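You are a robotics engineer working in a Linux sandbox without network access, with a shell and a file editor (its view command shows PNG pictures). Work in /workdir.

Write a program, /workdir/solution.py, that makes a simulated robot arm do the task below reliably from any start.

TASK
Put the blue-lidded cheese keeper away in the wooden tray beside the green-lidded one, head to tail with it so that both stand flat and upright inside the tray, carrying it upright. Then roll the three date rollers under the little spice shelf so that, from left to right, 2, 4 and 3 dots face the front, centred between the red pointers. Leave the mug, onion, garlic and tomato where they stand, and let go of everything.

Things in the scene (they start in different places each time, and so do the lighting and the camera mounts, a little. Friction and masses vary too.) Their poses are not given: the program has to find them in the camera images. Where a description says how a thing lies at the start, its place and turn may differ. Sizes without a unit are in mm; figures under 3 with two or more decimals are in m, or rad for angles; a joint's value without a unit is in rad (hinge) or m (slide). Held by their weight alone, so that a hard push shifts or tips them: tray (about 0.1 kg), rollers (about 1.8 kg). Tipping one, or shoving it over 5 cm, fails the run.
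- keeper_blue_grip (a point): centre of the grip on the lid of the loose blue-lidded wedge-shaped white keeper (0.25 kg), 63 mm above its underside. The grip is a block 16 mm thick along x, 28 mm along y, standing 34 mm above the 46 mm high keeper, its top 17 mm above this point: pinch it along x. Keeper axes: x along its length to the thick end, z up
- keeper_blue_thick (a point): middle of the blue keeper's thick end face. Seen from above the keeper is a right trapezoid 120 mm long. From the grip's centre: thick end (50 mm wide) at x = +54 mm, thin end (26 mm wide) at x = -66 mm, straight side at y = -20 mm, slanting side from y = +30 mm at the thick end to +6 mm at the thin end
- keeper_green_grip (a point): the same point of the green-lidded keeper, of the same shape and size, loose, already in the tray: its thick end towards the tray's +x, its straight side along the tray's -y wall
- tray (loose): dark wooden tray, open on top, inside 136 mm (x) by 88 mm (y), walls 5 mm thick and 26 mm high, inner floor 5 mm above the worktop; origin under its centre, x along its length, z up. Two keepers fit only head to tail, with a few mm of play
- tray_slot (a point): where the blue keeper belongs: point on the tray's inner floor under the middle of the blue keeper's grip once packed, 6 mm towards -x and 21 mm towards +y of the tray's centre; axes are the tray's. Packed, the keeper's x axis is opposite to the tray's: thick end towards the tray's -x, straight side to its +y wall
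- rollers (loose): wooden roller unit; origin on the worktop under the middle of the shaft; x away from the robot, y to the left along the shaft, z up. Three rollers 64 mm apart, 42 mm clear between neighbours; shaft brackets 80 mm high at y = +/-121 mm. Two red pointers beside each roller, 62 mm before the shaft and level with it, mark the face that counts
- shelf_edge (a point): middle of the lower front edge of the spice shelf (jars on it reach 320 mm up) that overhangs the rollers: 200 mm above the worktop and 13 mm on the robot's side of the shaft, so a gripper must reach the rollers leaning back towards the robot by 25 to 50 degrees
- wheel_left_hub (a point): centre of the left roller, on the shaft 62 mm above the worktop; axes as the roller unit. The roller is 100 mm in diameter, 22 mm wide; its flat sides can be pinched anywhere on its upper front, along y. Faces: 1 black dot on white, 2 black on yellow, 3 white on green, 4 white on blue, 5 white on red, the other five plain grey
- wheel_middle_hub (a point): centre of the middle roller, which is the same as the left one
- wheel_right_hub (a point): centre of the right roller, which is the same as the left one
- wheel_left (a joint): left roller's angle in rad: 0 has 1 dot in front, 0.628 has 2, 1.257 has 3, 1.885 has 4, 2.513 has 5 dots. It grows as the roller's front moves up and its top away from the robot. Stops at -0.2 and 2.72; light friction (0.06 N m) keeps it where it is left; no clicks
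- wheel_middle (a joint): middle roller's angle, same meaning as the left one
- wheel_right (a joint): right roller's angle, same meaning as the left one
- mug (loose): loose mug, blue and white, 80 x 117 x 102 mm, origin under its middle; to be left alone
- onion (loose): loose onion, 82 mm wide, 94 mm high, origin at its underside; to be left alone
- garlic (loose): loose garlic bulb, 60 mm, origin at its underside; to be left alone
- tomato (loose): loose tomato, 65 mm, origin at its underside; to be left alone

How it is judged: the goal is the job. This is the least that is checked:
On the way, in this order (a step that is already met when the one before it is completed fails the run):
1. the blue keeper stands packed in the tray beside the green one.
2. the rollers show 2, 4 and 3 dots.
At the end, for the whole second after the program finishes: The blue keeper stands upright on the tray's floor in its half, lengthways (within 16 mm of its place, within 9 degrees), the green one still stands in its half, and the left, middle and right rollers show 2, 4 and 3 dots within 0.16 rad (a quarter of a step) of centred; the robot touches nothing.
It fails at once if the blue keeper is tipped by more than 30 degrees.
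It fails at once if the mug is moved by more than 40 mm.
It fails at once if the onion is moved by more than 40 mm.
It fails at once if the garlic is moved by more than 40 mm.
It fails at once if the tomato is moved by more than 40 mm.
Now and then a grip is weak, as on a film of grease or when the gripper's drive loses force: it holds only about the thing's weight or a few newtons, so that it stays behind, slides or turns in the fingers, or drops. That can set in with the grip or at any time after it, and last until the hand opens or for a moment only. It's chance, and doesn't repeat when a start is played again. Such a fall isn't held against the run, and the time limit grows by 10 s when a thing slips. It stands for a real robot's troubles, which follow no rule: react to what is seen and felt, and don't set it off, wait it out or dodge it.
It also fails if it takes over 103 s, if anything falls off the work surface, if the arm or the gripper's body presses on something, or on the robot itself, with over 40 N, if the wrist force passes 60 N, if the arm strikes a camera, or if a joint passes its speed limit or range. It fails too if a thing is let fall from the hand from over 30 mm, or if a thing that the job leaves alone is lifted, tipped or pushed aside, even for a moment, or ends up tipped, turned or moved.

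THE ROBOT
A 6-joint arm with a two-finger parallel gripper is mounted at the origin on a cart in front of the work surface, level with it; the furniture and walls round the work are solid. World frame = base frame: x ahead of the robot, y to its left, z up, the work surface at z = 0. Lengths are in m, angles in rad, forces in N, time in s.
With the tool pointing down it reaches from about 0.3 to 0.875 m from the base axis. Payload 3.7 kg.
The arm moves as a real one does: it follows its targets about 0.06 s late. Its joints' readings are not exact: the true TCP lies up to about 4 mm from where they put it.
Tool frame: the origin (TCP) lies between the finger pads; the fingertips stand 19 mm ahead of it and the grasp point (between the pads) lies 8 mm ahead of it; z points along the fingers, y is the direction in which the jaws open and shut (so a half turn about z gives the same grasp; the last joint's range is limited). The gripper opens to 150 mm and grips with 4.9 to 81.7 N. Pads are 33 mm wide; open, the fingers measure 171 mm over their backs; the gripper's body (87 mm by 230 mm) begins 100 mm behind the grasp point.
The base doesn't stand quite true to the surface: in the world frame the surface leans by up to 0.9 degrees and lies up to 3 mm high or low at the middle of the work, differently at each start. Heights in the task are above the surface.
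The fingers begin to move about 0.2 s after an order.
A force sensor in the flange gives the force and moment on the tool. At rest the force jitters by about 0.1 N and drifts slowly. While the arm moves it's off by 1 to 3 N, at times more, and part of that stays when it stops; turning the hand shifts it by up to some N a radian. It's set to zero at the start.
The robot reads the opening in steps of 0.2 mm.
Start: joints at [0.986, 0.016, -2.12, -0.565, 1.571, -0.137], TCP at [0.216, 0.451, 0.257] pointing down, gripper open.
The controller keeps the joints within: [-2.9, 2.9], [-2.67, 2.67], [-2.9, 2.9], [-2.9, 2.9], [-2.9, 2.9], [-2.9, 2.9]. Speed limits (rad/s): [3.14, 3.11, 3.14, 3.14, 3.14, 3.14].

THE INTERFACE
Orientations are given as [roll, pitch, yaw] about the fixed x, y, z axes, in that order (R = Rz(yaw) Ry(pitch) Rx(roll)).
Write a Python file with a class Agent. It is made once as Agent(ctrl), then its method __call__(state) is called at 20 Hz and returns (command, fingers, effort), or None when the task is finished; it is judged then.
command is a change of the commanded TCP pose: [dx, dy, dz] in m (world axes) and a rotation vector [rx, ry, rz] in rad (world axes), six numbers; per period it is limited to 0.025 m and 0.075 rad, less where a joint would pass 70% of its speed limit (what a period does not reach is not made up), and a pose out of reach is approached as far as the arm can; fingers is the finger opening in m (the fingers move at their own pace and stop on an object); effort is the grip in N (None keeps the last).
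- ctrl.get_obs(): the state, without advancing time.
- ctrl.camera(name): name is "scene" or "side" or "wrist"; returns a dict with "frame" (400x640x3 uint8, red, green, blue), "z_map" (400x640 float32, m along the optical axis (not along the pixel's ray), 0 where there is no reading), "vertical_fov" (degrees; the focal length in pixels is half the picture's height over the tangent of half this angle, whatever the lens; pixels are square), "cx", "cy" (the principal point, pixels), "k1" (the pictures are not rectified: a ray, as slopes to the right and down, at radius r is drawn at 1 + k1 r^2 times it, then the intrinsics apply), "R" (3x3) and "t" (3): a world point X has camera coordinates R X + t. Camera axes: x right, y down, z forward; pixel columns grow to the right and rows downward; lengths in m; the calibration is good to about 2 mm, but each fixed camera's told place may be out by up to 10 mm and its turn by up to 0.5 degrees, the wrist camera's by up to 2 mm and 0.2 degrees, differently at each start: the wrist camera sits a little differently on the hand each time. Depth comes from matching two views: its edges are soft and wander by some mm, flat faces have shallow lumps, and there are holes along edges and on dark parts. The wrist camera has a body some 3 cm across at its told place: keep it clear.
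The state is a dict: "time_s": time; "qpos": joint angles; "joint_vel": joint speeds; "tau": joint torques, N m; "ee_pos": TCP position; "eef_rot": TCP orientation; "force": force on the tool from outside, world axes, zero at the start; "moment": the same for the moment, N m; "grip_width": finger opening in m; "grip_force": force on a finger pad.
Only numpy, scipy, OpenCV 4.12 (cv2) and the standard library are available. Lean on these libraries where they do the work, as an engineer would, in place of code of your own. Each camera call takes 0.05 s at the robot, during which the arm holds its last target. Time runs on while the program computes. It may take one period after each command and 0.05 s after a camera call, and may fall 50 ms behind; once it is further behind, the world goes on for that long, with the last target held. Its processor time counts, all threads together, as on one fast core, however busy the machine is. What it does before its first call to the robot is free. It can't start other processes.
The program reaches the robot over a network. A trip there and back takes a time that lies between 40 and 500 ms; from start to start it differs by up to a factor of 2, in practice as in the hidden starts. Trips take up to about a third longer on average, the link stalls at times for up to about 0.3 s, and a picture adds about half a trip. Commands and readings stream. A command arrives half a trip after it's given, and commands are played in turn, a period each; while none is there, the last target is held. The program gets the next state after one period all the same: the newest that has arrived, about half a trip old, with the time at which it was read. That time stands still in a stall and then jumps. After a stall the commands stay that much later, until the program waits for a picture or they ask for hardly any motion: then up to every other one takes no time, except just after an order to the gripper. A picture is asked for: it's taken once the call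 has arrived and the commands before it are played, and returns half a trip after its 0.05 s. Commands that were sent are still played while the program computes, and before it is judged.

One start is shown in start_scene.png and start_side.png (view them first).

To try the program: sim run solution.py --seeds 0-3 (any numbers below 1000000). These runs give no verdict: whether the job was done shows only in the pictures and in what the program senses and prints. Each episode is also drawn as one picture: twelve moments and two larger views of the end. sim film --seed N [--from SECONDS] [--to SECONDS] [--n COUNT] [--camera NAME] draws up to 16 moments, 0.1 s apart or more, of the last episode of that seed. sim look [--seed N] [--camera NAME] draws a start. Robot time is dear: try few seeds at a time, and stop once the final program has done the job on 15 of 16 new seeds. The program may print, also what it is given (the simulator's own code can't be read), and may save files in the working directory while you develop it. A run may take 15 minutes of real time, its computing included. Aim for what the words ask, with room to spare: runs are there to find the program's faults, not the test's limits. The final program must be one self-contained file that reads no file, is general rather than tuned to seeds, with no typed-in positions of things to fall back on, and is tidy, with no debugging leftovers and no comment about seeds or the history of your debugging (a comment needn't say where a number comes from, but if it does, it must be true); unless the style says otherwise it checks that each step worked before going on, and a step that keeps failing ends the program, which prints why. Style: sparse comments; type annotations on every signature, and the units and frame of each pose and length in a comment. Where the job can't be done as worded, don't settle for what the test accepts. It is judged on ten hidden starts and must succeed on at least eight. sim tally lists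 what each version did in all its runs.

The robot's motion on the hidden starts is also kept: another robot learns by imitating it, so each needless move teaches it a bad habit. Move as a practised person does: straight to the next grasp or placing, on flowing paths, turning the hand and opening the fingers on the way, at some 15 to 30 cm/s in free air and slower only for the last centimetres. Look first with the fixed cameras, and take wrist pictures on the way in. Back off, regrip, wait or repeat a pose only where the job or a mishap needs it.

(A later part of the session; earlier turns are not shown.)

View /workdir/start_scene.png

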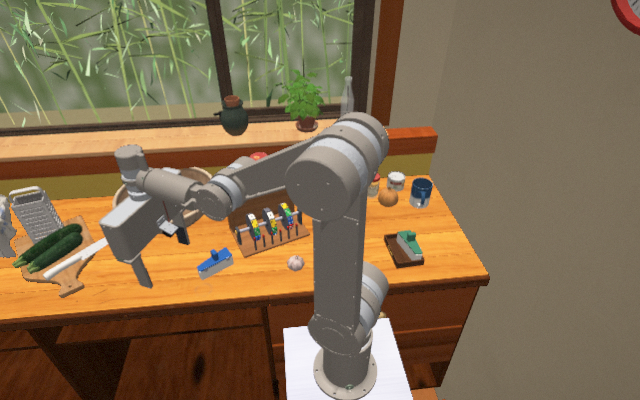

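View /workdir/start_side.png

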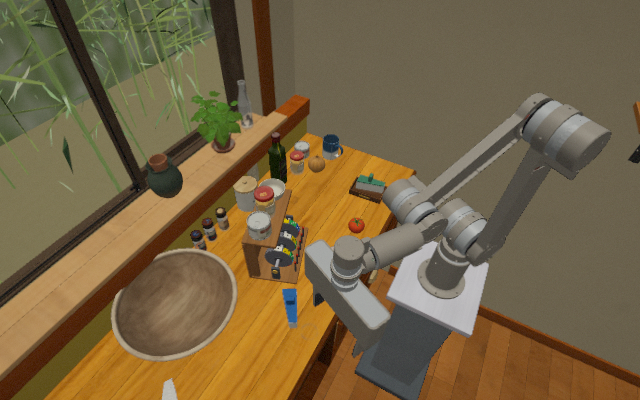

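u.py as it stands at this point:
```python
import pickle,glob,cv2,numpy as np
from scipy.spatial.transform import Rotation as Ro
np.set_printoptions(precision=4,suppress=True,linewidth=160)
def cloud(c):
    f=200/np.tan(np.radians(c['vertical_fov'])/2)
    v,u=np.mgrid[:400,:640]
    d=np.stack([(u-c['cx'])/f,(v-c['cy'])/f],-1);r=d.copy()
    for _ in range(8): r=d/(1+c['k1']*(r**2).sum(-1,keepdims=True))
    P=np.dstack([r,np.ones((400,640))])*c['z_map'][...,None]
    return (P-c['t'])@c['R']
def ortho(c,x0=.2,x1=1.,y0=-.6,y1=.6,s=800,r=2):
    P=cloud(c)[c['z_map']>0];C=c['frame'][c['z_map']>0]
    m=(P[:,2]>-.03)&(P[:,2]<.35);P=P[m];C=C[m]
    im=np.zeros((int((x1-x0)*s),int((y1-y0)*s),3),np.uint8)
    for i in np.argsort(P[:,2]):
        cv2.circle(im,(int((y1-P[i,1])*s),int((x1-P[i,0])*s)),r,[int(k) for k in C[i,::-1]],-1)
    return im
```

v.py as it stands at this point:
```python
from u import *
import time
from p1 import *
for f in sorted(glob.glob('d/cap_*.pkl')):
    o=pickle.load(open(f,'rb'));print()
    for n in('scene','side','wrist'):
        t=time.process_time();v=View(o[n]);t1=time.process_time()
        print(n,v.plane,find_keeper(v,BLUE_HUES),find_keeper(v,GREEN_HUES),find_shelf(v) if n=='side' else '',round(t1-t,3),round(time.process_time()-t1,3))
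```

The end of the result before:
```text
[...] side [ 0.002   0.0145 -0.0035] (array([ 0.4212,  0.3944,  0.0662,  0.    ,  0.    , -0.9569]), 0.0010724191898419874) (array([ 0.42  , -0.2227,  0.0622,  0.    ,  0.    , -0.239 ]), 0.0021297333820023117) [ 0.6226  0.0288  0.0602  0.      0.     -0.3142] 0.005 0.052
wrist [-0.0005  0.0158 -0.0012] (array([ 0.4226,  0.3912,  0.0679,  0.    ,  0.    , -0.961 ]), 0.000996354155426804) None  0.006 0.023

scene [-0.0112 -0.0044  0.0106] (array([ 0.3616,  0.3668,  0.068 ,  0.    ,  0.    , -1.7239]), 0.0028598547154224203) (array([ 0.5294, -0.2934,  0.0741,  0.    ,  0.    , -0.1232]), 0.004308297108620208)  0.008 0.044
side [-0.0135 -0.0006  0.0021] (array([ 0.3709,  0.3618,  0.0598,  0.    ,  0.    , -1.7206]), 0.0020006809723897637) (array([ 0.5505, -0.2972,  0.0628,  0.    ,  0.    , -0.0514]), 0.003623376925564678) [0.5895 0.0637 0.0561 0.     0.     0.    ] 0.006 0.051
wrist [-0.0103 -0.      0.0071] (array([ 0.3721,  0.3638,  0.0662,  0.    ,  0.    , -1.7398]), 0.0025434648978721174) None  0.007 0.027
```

```bash
cd /workdir; cat > ex.py <<'E'

import pickle
class Agent:
    def __init__(s,ctrl):
        s.ctrl=ctrl; s.arm=Arm(ctrl); s.g=s.run(); s.log=[]; s.shots={}
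    def __call__(s,st):
        s.arm.state=st
        s.log.append((dict(st),s.arm.pose.copy(),s.arm.opening))
        c=next(s.g,None)
        if c is None: pickle.dump((s.log,s.shots),open('/workdir/d/ex_%d.pkl'%round(s.shots['side'][0]['t'][0]*1e4),'wb'))
        return c
    def look(s,n,tag):
        sh=s.ctrl.camera(n); s.shots[tag]=(sh,s.ctrl.get_obs(),s.arm.pose.copy()); return View(sh)
    def run(s):
        a=s.arm
        v=s.look('side','side'); s.look('scene','scene')
        k=find_keeper(v,BLUE_HUES)[0]; g=find_keeper(v,GREEN_HUES)[0]; u=find_shelf(v)
        print(k,g,u)
        def hand(k,off): return np.r_[to_world(k,np.array(off)+[0,0,GRASP_AHEAD+.001]),np.pi,0,k[5]+np.pi/2]
        a.opening=.05
        yield from a.move(hand(k,[0,-.035,.09]))
        v=s.look('wrist','k'); k,e=find_keeper(v,BLUE_HUES); print(k,e)
        yield from a.move(hand(k,[0,0,.06]),hand(k,[0,0,.03]),hand(k,[0,0,0]),end_speed=.08)
        a.opening=0.;yield from a.hold(1.)
        print(a.state['grip_width'],a.state['grip_force'])
        slot=upright(to_world(g,[-.012,.0405,0]),g[5]-np.pi)
        mid=(hand(k,[0,0,.1])+hand(slot,[0,0,.1]))/2; mid[0]=.36
        yield from a.move(hand(k,[0,0,.11]),mid,hand(slot,[0,-.055,.095]))
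        v=s.look('wrist','t0'); 
        yield from a.hold(.3)
        v=s.look('wrist','t1'); g,e=find_keeper(v,GREEN_HUES); print(g,e)
        slot=upright(to_world(g,[-.012,.0405,0]),g[5]-np.pi)
        yield from a.move(hand(slot,[0,0,.09]),hand(slot,[0,0,.055]))
        v=s.look('wrist','t2')
        f=a.state['force'][2]
        r=yield from a.move(hand(slot,[0,0,-.004]),speed=.03,end_speed=.01,end_length=.01,until=lambda:a.state['force'][2]-f>5)
        yield from a.hold(.4)
        print(r,a.pose,a.state['force'],f)
        a.opening=.046;yield from a.hold(.6)
        yield from a.move(hand(slot,[0,0,.09]))
        v=s.look('wrist','t3')
        def rh(y,r,lean): return np.r_[to_world(u,[-r*np.sin(lean),y,r*np.cos(lean)]),np.pi,-lean,u[5]]
        yield from a.move(rh(-.064,.14,.8))
        s.look('wrist','r0');s.look('side','r0s');s.look('scene','r0c')
        yield from a.move(rh(0,.1,.85))
        s.look('wrist','r1')
        yield from a.move(rh(.064,.1,.6))
        s.look('wrist','r2')
E
cat p1.py ex.py > run_ex.py; sim run run_ex.py --seeds 0,5 || sim run run_ex.py --seeds 0-1; ls d pics
```

```text
seed 0: stopped at 14.47 s: the arm or the gripper's body pressed on something with over 40 N (14.47 s)
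  peaks (forces smoothed over 0.04 s; joint_speed as a share of its limit): {'wrist_N': 30.46, 'joint_speed': 0.7}
  printed:
    [ 0.37987044  0.37293729  0.05927662  0.          0.         -1.14612423] [ 0.54410405 -0.29693416  0.05536623  0.          0.          0.11146133] [ 0.54736814  0.13839376  0.05429944  0.          0.         -0.09599311]
    [ 0.38643381  0.36547007  0.06997874  0.          0.         -1.15104828] 0.0004223874686336208
    0.016058 19.948528110980988
    [ 0.54765077 -0.30579796  0.06961871  0.          0.          0.10850649] 0.00047525803014657143
    True [ 0.53133545 -0.26683567  0.07712025  3.14159265  0.         -1.46228983] [ -1.24416913 -16.1971056   11.22684218] -2.398166789393791
seed 5: stopped at 15.73 s: the arm or the gripper's body pressed on something with over 40 N (15.73 s, 0.05 s of it while the program computed)
  peaks (forces smoothed over 0.04 s; joint_speed as a share of its limit): {'wrist_N': 26.24, 'joint_speed': 0.67}
  printed:
    [ 0.42126355  0.39426456  0.066091    0.          0.         -0.95743407] [ 0.42079064 -0.22266337  0.06192156  0.          0.         -0.21887599] [ 0.62312091  0.02969306  0.05992846  0.          0.         -0.33161256]
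    [ 0.424926    0.39121152  0.06819423  0.          0.         -0.9583395 ] 0.0004485703972669179
    0.016058 19.954090118408203
    [ 0.41643414 -0.22932431  0.06470132  0.          0.         -0.23523648] 0.00042679749820650483
    True [ 0.41420408 -0.18714284  0.07120293  3.14159265  0.         -1.80603281] [-3.53280527 -4.87161167 25.64751873] -1.289162725837829
seed 0 drawn, picture: /workdir/pics/film_8_0.png
seed 5 drawn, picture: /workdir/pics/film_8_5.png
2 run
d:
cap_1799214565104635273.pkl
cap_1799214565149106418.pkl
cap_1799214565278034160.pkl
cap_1799214565391112244.pkl
cap_1799214573688789402.pkl
cap_1799214573706094910.pkl

pics:
film_8_0.png
film_8_5.png
look_1.png
```

View /workdir/pics/film_8_0.png

View /workdir/pics/film_8_5.png

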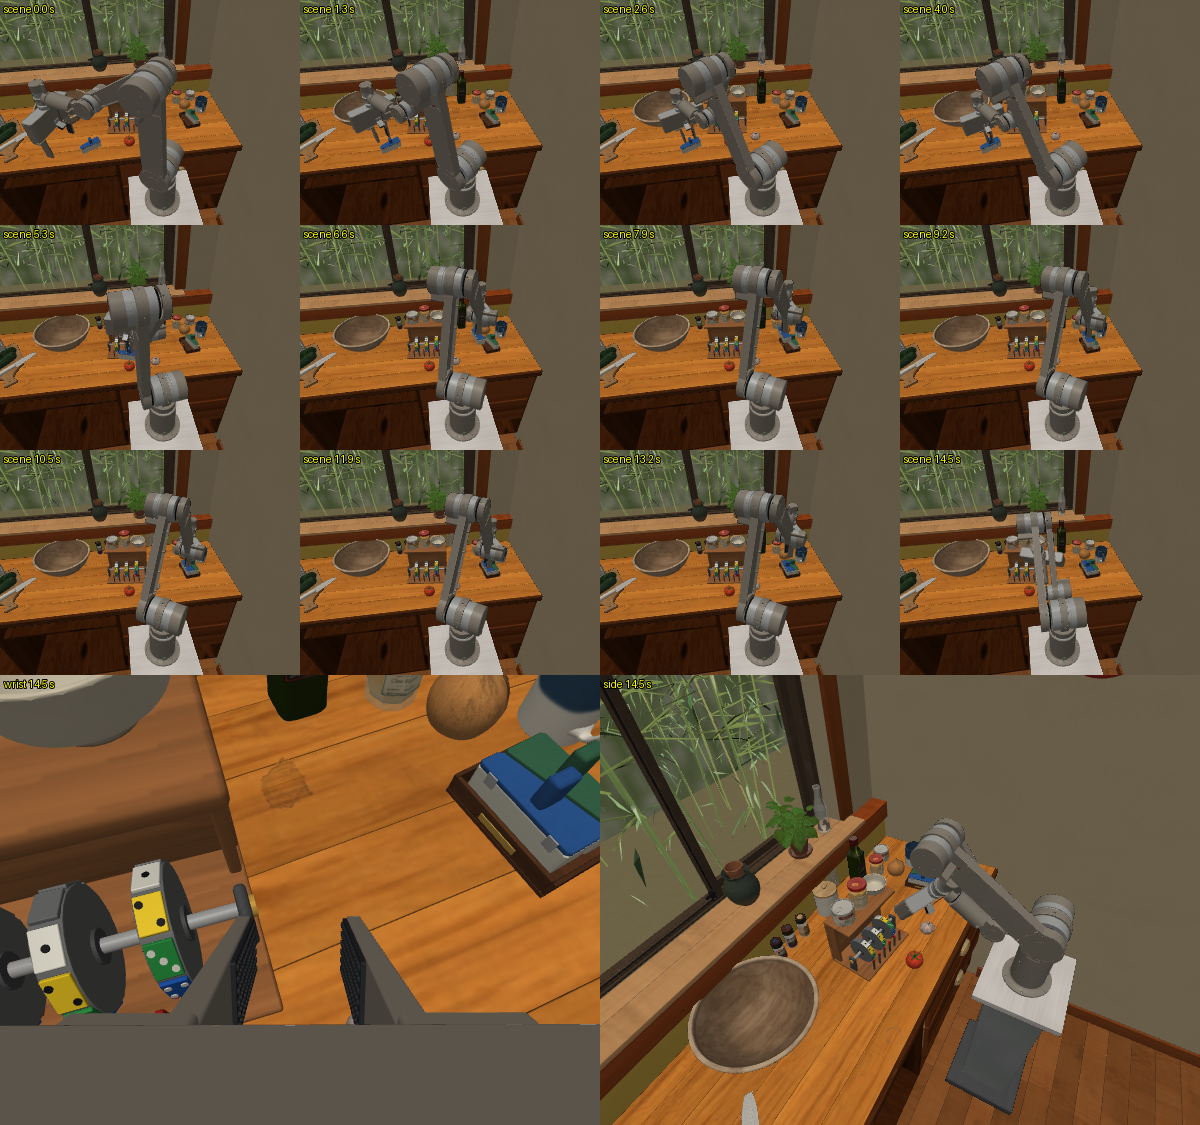

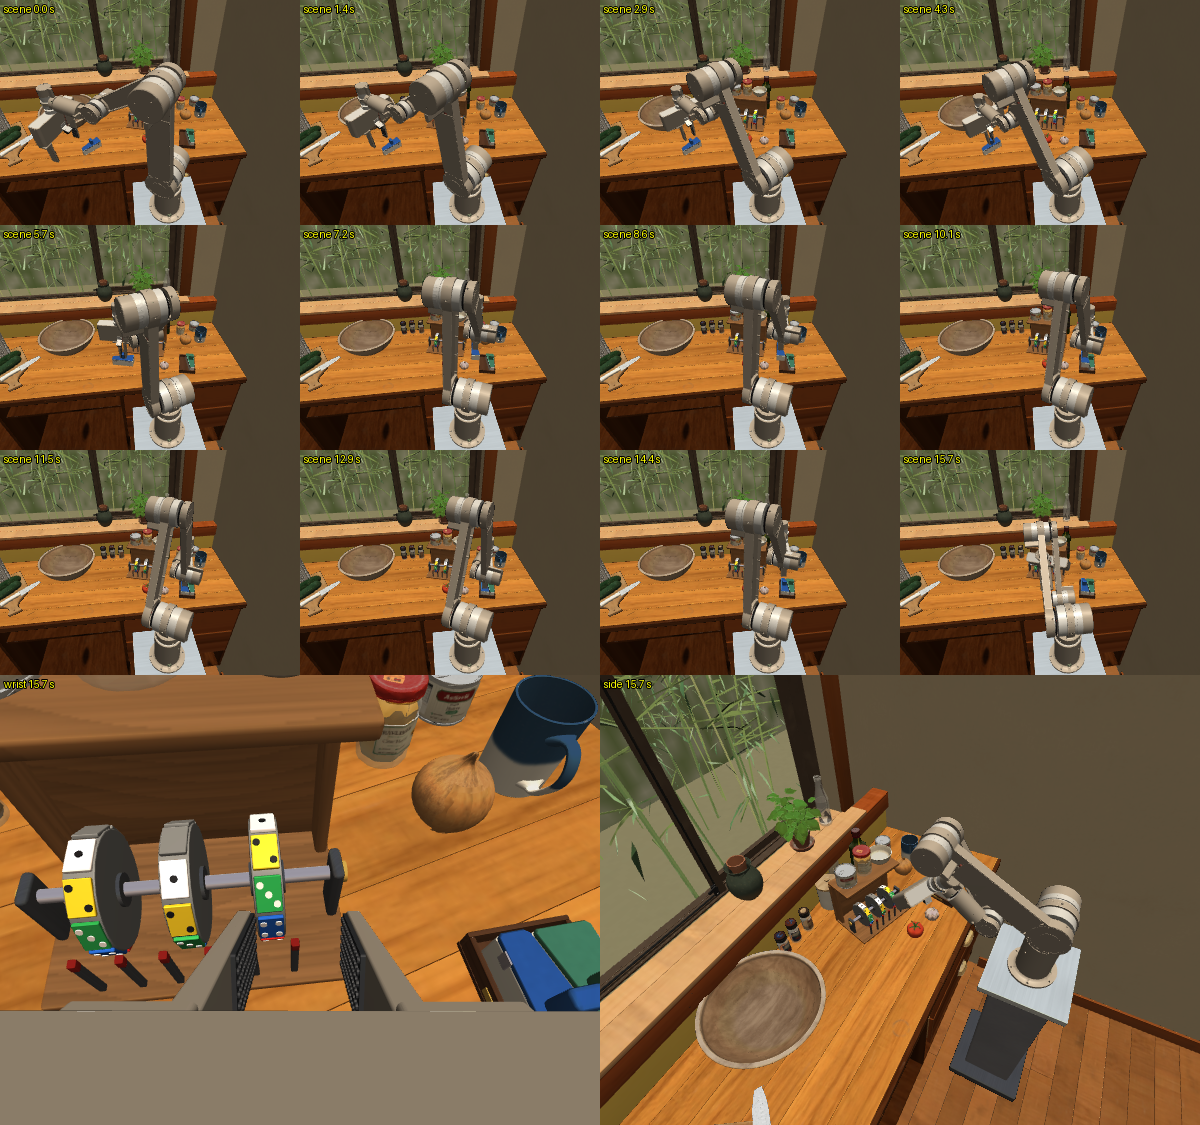

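```bash
cd /workdir; python3 - <<'E'
s=open('ex.py').read()
s=s.replace("        if c is None: pickle","        if c is None or (len(s.log)%400==0): pickle")
s=s.replace("yield from a.move(rh(-.064,.14,.8))","yield from a.move(rh(-.064,.12,.45),speed=.2)")
s=s.replace("rh(0,.1,.85)","rh(0,.1,.55)").replace("rh(.064,.1,.6)","rh(.064,.085,.55)")
s=s.replace("        def rh(","        pickle.dump((s.log,s.shots),open('/workdir/d/ex_%d.pkl'%round(s.shots['side'][0]['t'][0]*1e4),'wb'))\n        def rh(")
s=s.replace("np.pi,-lean,u[5]]","np.pi,-lean,u[5]]-np.r_[.02,0,0,0,0,0]")
open('ex.py','w').write(s)
E
cat p1.py ex.py > run_ex.py; sim run run_ex.py --seeds 0,2; ls d; sim film --seed 5 --from 15 --to 15.7 --n 2 --camera side
```

```text
seed 0: ran (18.95 s, 0.06 s of it while the program computed)
  peaks (forces smoothed over 0.04 s; joint_speed as a share of its limit): {'wrist_N': 11.9, 'joint_speed': 0.33}
  printed:
    [ 0.37987044  0.37293729  0.05927662  0.          0.         -1.14612423] [ 0.54410405 -0.29693416  0.05536623  0.          0.          0.11146133] [ 0.54736814  0.13839376  0.05429944  0.          0.         -0.09599311]
    [ 0.38643381  0.36547007  0.06997874  0.          0.         -1.15104828] 0.0004223874686336208
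    0.016058 19.948528110980988
    [ 0.54765077 -0.30579796  0.06961871  0.          0.          0.10850649] 0.00047525803014657143
    True [ 0.53133545 -0.26683567  0.07712025  3.14159265  0.         -1.46228983] [ -1.24416913 -16.1971056   11.22684218] -2.398166789393791
seed 2: ran (20.21 s)
  peaks (forces smoothed over 0.04 s; joint_speed as a share of its limit): {'wrist_N': 16.02, 'joint_speed': 0.31}
  printed:
    [ 0.54665965  0.24011758  0.06439805  0.          0.         -1.52668344] [ 0.47423416 -0.37101811  0.06040738  0.          0.          0.10471132] [ 0.633575   -0.00240344  0.06086118  0.          0.         -0.12217305]
    [ 0.5370372   0.22475046  0.06651182  0.          0.         -1.53154573] 0.000724373096201641
    0.016058 19.93342012166977
    [ 0.45867615 -0.38981161  0.06501408  0.          0.          0.08782777] 0.0008098817969327838
    True [ 0.44316995 -0.35052029  0.07151569  3.14159265  0.         -1.48296856] [-7.72051003  3.24344485 15.16357288] -3.508925551086767
seed 0 drawn, picture: /workdir/pics/film_10_0.png
seed 2 drawn, picture: /workdir/pics/film_10_2.png
2 run
cap_1799214565104635273.pkl
cap_1799214565149106418.pkl
cap_1799214565278034160.pkl
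cap_1799214565391112244.pkl
cap_1799214573688789402.pkl
cap_1799214573706094910.pkl
ex_4517.pkl
ex_4939.pkl
picture: /workdir/pics/part_0_5.png
```

```bash
cd /workdir; cat > v.py <<'E'
from u import *
from scipy.optimize import least_squares
Q=[];P=[];R=[]
for f in sorted(glob.glob('d/ex_*.pkl')):
    log,sh=pickle.load(open(f,'rb'))
    Q+=[l[0]['qpos'] for l in log];P+=[l[0]['ee_pos'] for l in log];R+=[l[0]['eef_rot'] for l in log]
    ims=[sh[t][0]['frame'][...,::-1] for t in('k','t0','t2','t3','r0','r1','r2','r0s','r0c')]
    cv2.imwrite(f[2:-4]+'.png',np.vstack([np.hstack(ims[i:i+3]) for i in(0,3,6)]))
    for t in sh: print(t,sh[t][1]['time_s'],sh[t][1]['qpos'],sh[t][1]['ee_pos']-sh[t][2][:3], -sh[t][0]['R'].T@sh[t][0]['t'])
Q=np.array(Q);P=np.array(P);R=Ro.from_euler('xyz',R).as_matrix()
# linear model
q1,q2,q3,q4=Q.T[:4];er=np.c_[np.cos(q1),np.sin(q1),0*q1];et=np.c_[-np.sin(q1),np.cos(q1),0*q1];ez=np.tile([0,0,1.],(len(Q),1))
def d(a):return er*np.sin(a)[:,None]+ez*np.cos(a)[:,None]
cols=[ez,er,et,d(q2),d(q2+np.pi/2),d(q2-q3),d(q2-q3+np.pi/2),d(q2-q3+q4),d(q2-q3+q4+np.pi/2),R[:,:,2]]
A=np.stack([c.ravel() for c in cols],1);x,res,_,sv=np.linalg.lstsq(A,P.ravel(),rcond=None);print(x,np.abs(A@x-P.ravel()).max(),sv)
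print(np.abs((d(q2-q3+q4)*R[:,:,2]).sum(1)).max(), np.abs((et*R[:,:,2]).sum(1)-np.cos(Q[:,4])).max(), np.abs((et*R[:,:,2]).sum(1)+np.cos(Q[:,4])).max())
log,sh=pickle.load(open('d/ex_4517.pkl','rb'))
for l in log[40:90:2]+log[165:235]: print(round(l[0]['time_s'],2),l[1][:3],l[0]['ee_pos'],l[0]['force'],l[0]['moment'],l[2],l[0]['grip_width'],round(l[0]['grip_force'],1))
E
python3 v.py
```

View /workdir/ex_4517.png

View /workdir/pics/part_0_5.png

```text
side 0.1333 [ 0.9862  0.016  -2.1196 -0.5643  1.5708 -0.1368] [-0.      0.      0.0001] [0.0722 0.807  1.0856]
scene 0.375 [ 0.9862  0.016  -2.1197 -0.5643  1.5708 -0.1368] [-0.     -0.      0.0001] [-0.5326  0.0952  0.9909]
k 1.775 [ 0.6629  0.2186 -2.2942 -0.9424  1.5707  0.2389] [ 0.0003 -0.0001  0.0001] [0.4123 0.3854 0.346 ]
t0 6.9167 [-0.4924  0.3258 -2.1202 -0.8757  1.5704  0.9656] [-0.0001  0.0009  0.0005] [ 0.5274 -0.2715  0.3477]
t1 7.4 [-0.4933  0.3271 -2.1191 -0.8757  1.5702  0.9659] [0.     0.0002 0.0002] [ 0.5276 -0.2723  0.3474]
t2 8.3917 [-0.5808  0.4451 -2.0409 -0.9128  1.5699  0.8824] [-0.0007 -0.0002 -0.0012] [ 0.5364 -0.337   0.3192]
t3 12.9167 [-0.5798  0.3716 -2.0026 -0.804   1.5703  0.8824] [-0.      0.0003  0.0004] [ 0.5371 -0.3358  0.3572]
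r0 15.2583 [ 0.0637  0.5647 -2.7366 -2.1757  1.5015  0.1427] [-0.0004  0.0007  0.0001] [0.4499 0.0804 0.3613]
r0s 15.4417 [ 0.063   0.5647 -2.7366 -2.1758  1.5018  0.1426] [-0.0003  0.0004  0.0002] [0.0722 0.807  1.0856]
r0c 15.6167 [ 0.0624  0.5647 -2.7364 -2.1761  1.5019  0.1426] [-0.0001  0.0002  0.0003] [-0.5326  0.0952  0.9909]
r1 16.6167 [ 0.2472  0.8234 -2.6933 -2.4707  1.3938  0.2955] [0.0002 0.0002 0.0004] [0.4365 0.1458 0.3357]
r2 17.5417 [ 0.3901  0.8018 -2.5668 -2.2965  1.324   0.4225] [0.0001 0.0006 0.0006] [0.4502 0.2089 0.3238]
side 0.2417 [ 0.9862  0.016  -2.1197 -0.5643  1.5708 -0.1368] [ 0.     -0.      0.0001] [0.0929 0.8066 1.1022]
scene 0.4833 [ 0.9862  0.016  -2.1196 -0.5643  1.5708 -0.1368] [ 0.     -0.      0.0001] [-0.5414  0.096   0.9893]
k 2.5833 [ 0.3153  0.3269 -2.1003 -0.8571  1.5707  0.2713] [-0.0001  0.      0.0003] [0.5809 0.2399 0.3514]
t0 7.675 [-0.6774  0.2602 -2.1993 -0.8895  1.5704  0.7874] [0.0001 0.0008 0.0006] [ 0.4579 -0.3452  0.353 ]
t1 8.2583 [-0.6783  0.2617 -2.1984 -0.8895  1.5702  0.7877] [0.     0.0002 0.0002] [ 0.4579 -0.3463  0.3524]
t2 9.3333 [-0.7905  0.4064 -2.1369 -0.9711  1.57    0.6933] [-0.0005 -0.     -0.0008] [ 0.4468 -0.4205  0.3152]
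t3 14.0083 [-0.7897  0.3262 -2.0982 -0.8543  1.5703  0.6933] [-0.      0.0003  0.0004] [ 0.4475 -0.4196  0.3528]
r0 16.25 [-0.256   0.5274 -2.4954 -1.8987  1.6288 -0.1213] [-0.0001  0.0006  0.0001] [ 0.5348 -0.0586  0.3679]
r0s 16.525 [-0.2565  0.5274 -2.4954 -1.8989  1.6291 -0.1213] [-0.0001  0.0003  0.0002] [0.0929 0.8066 1.1022]
r0c 16.7833 [-0.2568  0.5274 -2.4955 -1.899   1.6292 -0.1213] [-0.0001  0.0002  0.0002] [-0.5414  0.096   0.9893]
r1 17.8583 [-0.1117  0.75   -2.5192 -2.2482  1.5656  0.0085] [-0.0001  0.0003 -0.0002] [0.523  0.0073 0.3412]
r2 18.8583 [ 0.0341  0.7856 -2.4467 -2.2077  1.4894  0.133 ] [0.0002 0.0004 0.0005] [0.5384 0.0703 0.3303]
[ 0.2746 -0.      0.0682  0.4156  0.      0.3268 -0.      0.2126 -0.      0.2578] 7.771561172376096e-16 [54.7172 48.9892 24.8415  9.0274  7.7128  2.722   2.7207  1.2358  1.0817  0.7074]
8.173800178368218e-16 0.48376420112868523 5.829755081454557e-16
2.58 [0.3864 0.3655 0.0902] [0.3874 0.3658 0.1035] [ 4.9973 -3.4408  0.1498] [-0.1177 -0.1687 -0.0601] 0.05 0.049909999999999996 0.0
2.66 [0.3864 0.3655 0.0827] [0.3869 0.3655 0.0947] [ 5.2718 -3.1267 -0.2187] [-0.1244 -0.1756 -0.0499] 0.05 0.049909999999999996 0.0
2.77 [0.3864 0.3655 0.0792] [0.3873 0.3658 0.0869] [ 6.0289 -2.0756 -0.3986] [-0.1102 -0.1922 -0.0274] 0.05 0.049909999999999996 0.0
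2.87 [0.3864 0.3655 0.079 ] [0.3869 0.3655 0.0804] [ 5.1457 -3.6219 -0.0921] [-0.1255 -0.1737 -0.0486] 0.0 0.049909999999999996 0.0
2.97 [0.3864 0.3655 0.079 ] [0.3865 0.3652 0.0782] [ 5.5557 -2.8621  0.2486] [-0.1081 -0.1961 -0.0603] 0.0 0.049909999999999996 0.0
3.07 [0.3864 0.3655 0.079 ] [0.3867 0.3653 0.0786] [ 5.7759 -2.8776  0.1192] [-0.1081 -0.2218 -0.0579] 0.0 0.049909999999999996 0.0
3.17 [0.3864 0.3655 0.079 ] [0.3868 0.3654 0.079 ] [ 5.6434 -3.1502 -0.3156] [-0.1224 -0.2043 -0.0543] 0.0 0.046221 0.0
3.26 [0.3864 0.3655 0.079 ] [0.3868 0.3655 0.0792] [ 5.7763 -2.9964  0.048 ] [-0.1081 -0.2207 -0.0472] 0.0 0.033635 0.0
3.37 [0.3864 0.3655 0.079 ] [0.3868 0.3657 0.0793] [ 4.2941 -2.9956  1.9818] [0.192  0.0533 0.0051] 0.0 0.016058 19.8
3.48 [0.3864 0.3655 0.079 ] [0.3867 0.3657 0.0794] [ 5.9134 -3.4767  0.627 ] [-0.0279 -0.1967 -0.0465] 0.0 0.016058 19.9
3.57 [0.3864 0.3655 0.079 ] [0.3867 0.3657 0.0793] [ 5.9135 -3.2598  0.6032] [ 0.0228 -0.2365 -0.0656] 0.0 0.016058 19.9
3.67 [0.3864 0.3655 0.079 ] [0.3867 0.3657 0.0794] [ 6.1583 -3.152   0.3726] [ 0.0423 -0.2823 -0.0734] 0.0 0.016058 19.9
3.77 [0.3864 0.3655 0.079 ] [0.3867 0.3657 0.0793] [ 6.0083 -3.0703  0.5401] [ 0.0539 -0.296  -0.0902] 0.0 0.016058 19.9
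3.87 [0.3864 0.3655 0.0794] [0.3867 0.3656 0.0793] [ 5.991  -3.1688  0.4959] [ 0.0708 -0.2693 -0.0857] 0.0 0.016058 19.9
3.95 [0.3864 0.3654 0.0832] [0.3867 0.3657 0.0793] [ 6.063  -2.943   0.4899] [ 0.0902 -0.268  -0.0796] 0.0 0.016058 19.9
4.07 [0.3864 0.3647 0.0935] [0.386  0.3653 0.0799] [ 5.5714 -2.7556 -2.192 ] [-0.0801 -0.1981 -0.0401] 0.0 0.015841 19.9
4.17 [0.3861 0.3616 0.1107] [0.3845 0.3641 0.0852] [ 5.2441 -3.6694 -4.0524] [-0.1104 -0.2014 -0.0516] 0.0 0.015841 19.9
4.26 [0.3853 0.3523 0.133 ] [0.3841 0.3635 0.0961] [ 5.8618 -3.4837 -3.3822] [-0.0433 -0.2042 -0.056 ] 0.0 0.015841 19.9
4.37 [0.3838 0.3342 0.1537] [0.3838 0.3588 0.1174] [ 4.416  -1.5634 -4.2156] [ 0.0278 -0.2045 -0.0368] 0.0 0.015841 19.9
4.47 [0.3817 0.3102 0.1679] [0.3838 0.3458 0.1435] [ 6.3896 -0.7407 -3.215 ] [ 0.0493 -0.226  -0.0335] 0.0 0.015841 19.9
4.57 [0.3795 0.2836 0.1761] [0.3833 0.3272 0.1622] [ 7.0349 -2.448  -2.0041] [-0.0072 -0.2216 -0.0616] 0.0 0.015841 19.9
4.67 [0.3772 0.256  0.18  ] [0.3812 0.3015 0.1743] [ 6.4695 -5.3114 -2.4875] [-0.1054 -0.207  -0.0468] 0.0 0.015841 19.9
4.77 [0.3748 0.2281 0.1809] [0.3786 0.2739 0.18  ] [ 5.1308 -6.4992 -1.4178] [-0.1613 -0.2171 -0.0579] 0.0 0.015841 19.9
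4.88 [0.3726 0.2002 0.1798] [0.3759 0.2435 0.1823] [ 7.0114 -6.5716 -2.2   ] [-0.1898 -0.2317 -0.0777] 0.0 0.015841 19.9
4.97 [0.3725 0.1723 0.1783] [0.3732 0.2177 0.1815] [ 7.4814 -6.524  -1.5316] [-0.2435 -0.2037 -0.0896] 0.0 0.015841 19.9
9.39 [ 0.5313 -0.2668  0.1058] [ 0.5314 -0.2667  0.1105] [  1.0552 -17.289   -1.8383] [-0.6061 -0.0557 -0.1734] 0.0 0.015841 19.9
9.43 [ 0.5313 -0.2668  0.1043] [ 0.5314 -0.2667  0.1092] [  1.3538 -17.4655  -1.7245] [-0.6057 -0.036  -0.1483] 0.0 0.015841 19.9
9.45 [ 0.5313 -0.2668  0.1028] [ 0.5314 -0.2667  0.1087] [  1.4109 -17.4795  -1.8155] [-0.6229 -0.0536 -0.1774] 0.0 0.015841 19.9
9.54 [ 0.5313 -0.2668  0.1013] [ 0.5314 -0.2667  0.1059] [  1.7677 -17.6492  -2.5491] [-0.6267 -0.0672 -0.1603] 0.0 0.015841 19.9
9.58 [ 0.5313 -0.2668  0.0998] [ 0.5314 -0.2666  0.1047] [  1.5368 -17.6695  -2.0902] [-0.6466 -0.0607 -0.1729] 0.0 0.015841 19.9
9.64 [ 0.5313 -0.2668  0.0983] [ 0.5313 -0.2666  0.1033] [  2.0214 -18.165   -1.732 ] [-0.6123 -0.039  -0.1647] 0.0 0.015841 19.9
9.69 [ 0.5313 -0.2668  0.0968] [ 0.5315 -0.2667  0.1023] [  1.7904 -17.7929  -1.717 ] [-0.64   -0.0676 -0.1547] 0.0 0.015841 19.9
9.75 [ 0.5313 -0.2668  0.0953] [ 0.5316 -0.2668  0.1007] [  1.3804 -18.1637  -1.8412] [-0.632  -0.0647 -0.1782] 0.0 0.015841 19.9
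9.79 [ 0.5313 -0.2668  0.0938] [ 0.5315 -0.2668  0.0993] [  1.1677 -17.3958  -1.8785] [-0.6378 -0.0496 -0.1784] 0.0 0.015841 19.9
9.85 [ 0.5313 -0.2668  0.0923] [ 0.5314 -0.2667  0.0975] [  1.7694 -17.4442  -1.2735] [-0.6177 -0.0714 -0.1629] 0.0 0.015841 19.9
9.89 [ 0.5313 -0.2668  0.0908] [ 0.5314 -0.2667  0.0962] [  0.8175 -17.8496  -1.802 ] [-0.6222 -0.0581 -0.1479] 0.0 0.015841 19.9
9.93 [ 0.5313 -0.2668  0.0893] [ 0.5314 -0.2667  0.0949] [  0.9442 -17.3778  -1.8506] [-0.6108 -0.0548 -0.1567] 0.0 0.015841 19.9
9.99 [ 0.5313 -0.2668  0.0878] [ 0.5314 -0.2667  0.0931] [  0.9533 -17.2397  -2.1065] [-0.6397 -0.0371 -0.1812] 0.0 0.015841 19.9
10.04 [ 0.5313 -0.2668  0.0863] [ 0.5314 -0.2667  0.0916] [  1.0828 -17.0693  -2.0392] [-0.6139 -0.052  -0.1557] 0.0 0.015841 19.9
10.09 [ 0.5313 -0.2668  0.085 ] [ 0.5314 -0.2667  0.0901] [  1.6435 -17.1903  -1.6113] [-0.5963 -0.0547 -0.1544] 0.0 0.015841 19.9
10.15 [ 0.5313 -0.2668  0.0842] [ 0.5314 -0.2667  0.0884] [  1.8826 -16.8219  -2.0782] [-0.6212 -0.0746 -0.1577] 0.0 0.015841 19.9
10.19 [ 0.5313 -0.2668  0.0836] [ 0.5314 -0.2667  0.0872] [  1.6922 -16.8553  -1.6571] [-0.6384 -0.0694 -0.1617] 0.0 0.015841 19.9
10.25 [ 0.5313 -0.2668  0.0831] [ 0.5314 -0.2667  0.0855] [  0.9441 -17.4701  -1.8538] [-0.6301 -0.0724 -0.1628] 0.0 0.015841 19.9
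10.28 [ 0.5313 -0.2668  0.0826] [ 0.5313 -0.2666  0.0847] [  1.6732 -17.797   -2.2681] [-0.6178 -0.0559 -0.1707] 0.0 0.015841 19.9
10.33 [ 0.5313 -0.2668  0.0821] [ 0.5312 -0.2666  0.0837] [  1.8077 -17.5992  -2.3451] [-0.6167 -0.0612 -0.1645] 0.0 0.015841 19.9
10.39 [ 0.5313 -0.2668  0.0816] [ 0.5313 -0.2666  0.0832] [  1.5093 -17.3467  -2.3833] [-0.6184 -0.0505 -0.1547] 0.0 0.015841 19.9
10.44 [ 0.5313 -0.2668  0.0811] [ 0.5314 -0.2667  0.0829] [  1.4062 -17.0773  -1.6416] [-0.6164 -0.0554 -0.1541] 0.0 0.015841 19.9
10.5 [ 0.5313 -0.2668  0.0806] [ 0.5315 -0.2667  0.0826] [  1.624  -17.2619  -1.5343] [-0.6058 -0.0641 -0.1576] 0.0 0.015841 19.9
10.54 [ 0.5313 -0.2668  0.0801] [ 0.5315 -0.2668  0.0823] [  1.725  -17.4122  -1.7281] [-0.6223 -0.0403 -0.1568] 0.0 0.015841 19.9
10.58 [ 0.5313 -0.2668  0.0796] [ 0.5315 -0.2668  0.0819] [  1.4919 -17.4675  -1.7252] [-0.6201 -0.0585 -0.1611] 0.0 0.015841 19.9
10.63 [ 0.5313 -0.2668  0.0791] [ 0.5315 -0.2668  0.0813] [  1.8383 -17.8728  -1.5327] [-0.6361 -0.0667 -0.1606] 0.0 0.015841 19.9
10.69 [ 0.5313 -0.2668  0.0786] [ 0.5315 -0.2667  0.0807] [  1.8752 -17.4915  -1.4073] [-0.6203 -0.0576 -0.1614] 0.0 0.015841 19.9
10.74 [ 0.5313 -0.2668  0.0781] [ 0.5315 -0.2667  0.0801] [  1.695  -17.7357  -1.5436] [-0.6012 -0.0657 -0.1482] 0.0 0.015841 19.9
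10.8 [ 0.5313 -0.2668  0.0776] [ 0.5314 -0.2667  0.0795] [  1.2116 -17.6898  -1.7313] [-0.6205 -0.0467 -0.1465] 0.0 0.015841 19.9
10.83 [ 0.5313 -0.2668  0.0771] [ 0.5316 -0.2668  0.0793] [ -0.419  -16.9788   4.5779] [-0.3568  0.4555 -0.1647] 0.0 0.015841 19.9
10.89 [ 0.5313 -0.2668  0.0771] [ 0.532  -0.267   0.0793] [  0.1235 -16.8129   6.2602] [-0.2513  0.4105 -0.1693] 0.0 0.015841 20.0
10.93 [ 0.5313 -0.2668  0.0771] [ 0.5322 -0.2671  0.0793] [ -1.0301 -16.5701   8.6563] [-0.1606  0.6918 -0.1427] 0.0 0.015841 20.0
10.99 [ 0.5313 -0.2668  0.0771] [ 0.5326 -0.2674  0.0793] [ -1.5662 -16.2662  10.9263] [-0.1185  0.7957 -0.1392] 0.0 0.015841 20.0
11.04 [ 0.5313 -0.2668  0.0771] [ 0.5327 -0.2675  0.0792] [ -1.4851 -16.1193  12.2743] [-0.0248  0.8543 -0.1466] 0.0 0.015841 20.0
11.09 [ 0.5313 -0.2668  0.0771] [ 0.5328 -0.2675  0.0793] [ -1.3456 -15.9851  11.621 ] [-0.0405  0.8038 -0.1554] 0.0 0.015841 20.0
11.12 [ 0.5313 -0.2668  0.0771] [ 0.5328 -0.2675  0.0793] [ -1.5762 -16.2778  11.4757] [-0.0632  0.8144 -0.15  ] 0.0 0.015841 20.0
11.19 [ 0.5313 -0.2668  0.0771] [ 0.5328 -0.2675  0.0792] [ -1.4261 -16.1342  11.5836] [-0.0447  0.8003 -0.1409] 0.0 0.015841 20.0
11.24 [ 0.5313 -0.2668  0.0771] [ 0.5328 -0.2675  0.0793] [ -1.2442 -16.1971  11.2268] [-0.0568  0.8151 -0.1543] 0.0 0.015841 20.0
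11.28 [ 0.5313 -0.2668  0.0771] [ 0.5328 -0.2675  0.0793] [ -1.6405 -16.1943  11.399 ] [-0.0443  0.8081 -0.1508] 0.046 0.015841 20.0
11.33 [ 0.5313 -0.2668  0.0771] [ 0.5328 -0.2675  0.0793] [ -1.4324 -16.2106  11.4919] [-0.0566  0.8153 -0.1417] 0.046 0.015841 20.0
11.4 [ 0.5313 -0.2668  0.0771] [ 0.5328 -0.2675  0.0793] [ -1.5332 -16.3115  11.8304] [-0.0596  0.8236 -0.1335] 0.046 0.015841 20.0
11.45 [ 0.5313 -0.2668  0.0771] [ 0.5328 -0.2675  0.0793] [ -1.5583 -16.1029  11.5004] [-0.0578  0.8256 -0.1377] 0.046 0.015841 20.0
11.49 [ 0.5313 -0.2668  0.0771] [ 0.5328 -0.2675  0.0793] [ -1.5145 -16.2358  11.6974] [-0.0453  0.808  -0.1488] 0.046 0.015841 20.0
11.55 [ 0.5313 -0.2668  0.0771] [ 0.5328 -0.2675  0.0793] [ -1.1083 -15.9748  11.5961] [-0.0501  0.8274 -0.1403] 0.046 0.015841 20.0
11.6 [ 0.5313 -0.2668  0.0771] [ 0.5326 -0.2674  0.079 ] [  0.7016 -17.0191  -0.2711] [-0.5918  0.0149 -0.1617] 0.046 0.018011 0.0
11.64 [ 0.5313 -0.2668  0.0771] [ 0.5324 -0.2672  0.0785] [  0.9151 -17.5494   0.4672] [-0.5808 -0.025  -0.1544] 0.046 0.023001999999999998 0.0
11.69 [ 0.5313 -0.2668  0.0771] [ 0.5321 -0.2671  0.0781] [  1.2192 -17.7141   0.588 ] [-0.6206 -0.0626 -0.1674] 0.046 0.030813999999999998 0.0
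11.73 [ 0.5313 -0.2668  0.0771] [ 0.5319 -0.267   0.0778] [  2.0481 -17.6953   0.2295] [-0.6432 -0.0527 -0.1607] 0.046 0.037974999999999995 0.0
11.79 [ 0.5313 -0.2668  0.0771] [ 0.5318 -0.2669  0.0776] [  1.8989 -17.5984  -0.2683] [-0.6581 -0.0468 -0.1599] 0.046 0.043616999999999996 0.0
11.84 [ 0.5313 -0.2668  0.0771] [ 0.5317 -0.2668  0.0775] [  1.5957 -17.8172   0.1272] [-0.6466 -0.0608 -0.1502] 0.046 0.045135999999999996 0.0
11.89 [ 0.5313 -0.2668  0.0774] [ 0.5317 -0.2668  0.0775] [  2.2914 -17.8716  -0.0768] [-0.6321 -0.0862 -0.1603] 0.046 0.045786999999999994 0.0
11.95 [ 0.5313 -0.2668  0.0785] [ 0.5316 -0.2668  0.0774] [  2.122  -17.6744  -0.1736] [-0.6352 -0.0768 -0.1666] 0.046 0.046003999999999996 0.0
11.99 [ 0.5313 -0.2668  0.0812] [ 0.5316 -0.2667  0.0774] [  2.0524 -17.4615   0.2379] [-0.6151 -0.055  -0.1671] 0.046 0.046003999999999996 0.0
12.05 [ 0.5313 -0.2668  0.0856] [ 0.5314 -0.2666  0.0772] [  1.7619 -17.6308  -0.0253] [-0.6472 -0.0723 -0.1598] 0.046 0.046003999999999996 0.0
12.09 [ 0.5313 -0.2668  0.0917] [ 0.531  -0.2664  0.077 ] [  2.4899 -17.5227  -0.1344] [-0.6377 -0.0859 -0.1521] 0.046 0.046003999999999996 0.0
12.12 [ 0.5313 -0.2668  0.0996] [ 0.5305 -0.266   0.0772] [  2.2967 -17.9329  -0.7086] [-0.6295 -0.0773 -0.1705] 0.046 0.046003999999999996 0.0
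12.19 [ 0.5313 -0.2668  0.1092] [ 0.5296 -0.2655  0.0801] [  1.5964 -17.8442  -1.786 ] [-0.6178 -0.0314 -0.1668] 0.046 0.046003999999999996 0.0
12.23 [ 0.5313 -0.2668  0.1202] [ 0.5295 -0.2654  0.0842] [  1.3572 -17.1887  -1.0255] [-0.6284 -0.0456 -0.1438] 0.046 0.046003999999999996 0.0
12.29 [ 0.5313 -0.2668  0.1316] [ 0.5297 -0.2655  0.0924] [  1.5951 -17.1183  -1.7851] [-0.635  -0.0625 -0.1466] 0.046 0.046003999999999996 0.0
12.34 [ 0.5313 -0.2668  0.142 ] [ 0.5299 -0.2656  0.1013] [  1.6489 -16.8682  -0.9693] [-0.6271 -0.0489 -0.1425] 0.046 0.046003999999999996 0.0
12.39 [ 0.5313 -0.2668  0.1506] [ 0.53   -0.2657  0.1118] [  0.5816 -16.7226  -2.2864] [-0.6326 -0.0424 -0.1655] 0.046 0.046003999999999996 0.0
12.44 [ 0.5313 -0.2668  0.1576] [ 0.5302 -0.2659  0.1235] [  0.2002 -16.4868  -0.0449] [-0.6081 -0.0568 -0.1553] 0.046 0.046003999999999996 0.0
12.49 [ 0.5313 -0.2668  0.1628] [ 0.5307 -0.2662  0.1356] [  0.7989 -15.7947  -0.1536] [-0.6134 -0.044  -0.1548] 0.046 0.046003999999999996 0.0
12.54 [ 0.5313 -0.2668  0.1662] [ 0.5314 -0.2666  0.1466] [  1.5478 -16.5311   0.9609] [-0.639  -0.0535 -0.1542] 0.046 0.046003999999999996 0.0
12.6 [ 0.5313 -0.2668  0.1679] [ 0.5318 -0.2669  0.1569] [  2.0134 -16.5646   1.227 ] [-0.6224 -0.0532 -0.1627] 0.046 0.046003999999999996 0.0
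12.65 [ 0.5313 -0.2668  0.1685] [ 0.532  -0.267   0.1631] [  1.7307 -17.224    0.8629] [-0.6209 -0.0554 -0.1564] 0.046 0.046003999999999996 0.0
12.69 [ 0.5313 -0.2668  0.1686] [ 0.532  -0.267   0.1667] [  1.1151 -17.7214   0.384 ] [-0.617  -0.0484 -0.1625] 0.046 0.046003999999999996 0.0
12.98 [ 0.5313 -0.2665  0.1686] [ 0.5313 -0.2666  0.1687] [  1.7587 -17.6982  -0.0071] [-0.6467 -0.06   -0.1671] 0.046 0.046003999999999996 0.0
13.02 [ 0.5311 -0.2653  0.1686] [ 0.5313 -0.2666  0.1686] [  2.2005 -17.7273  -0.1943] [-0.6414 -0.0764 -0.1496] 0.046 0.046003999999999996 0.0
13.07 [ 0.5306 -0.2627  0.1685] [ 0.5313 -0.2665  0.1686] [  2.0414 -17.8257  -0.3467] [-0.661  -0.0577 -0.1635] 0.046 0.046003999999999996 0.0
```

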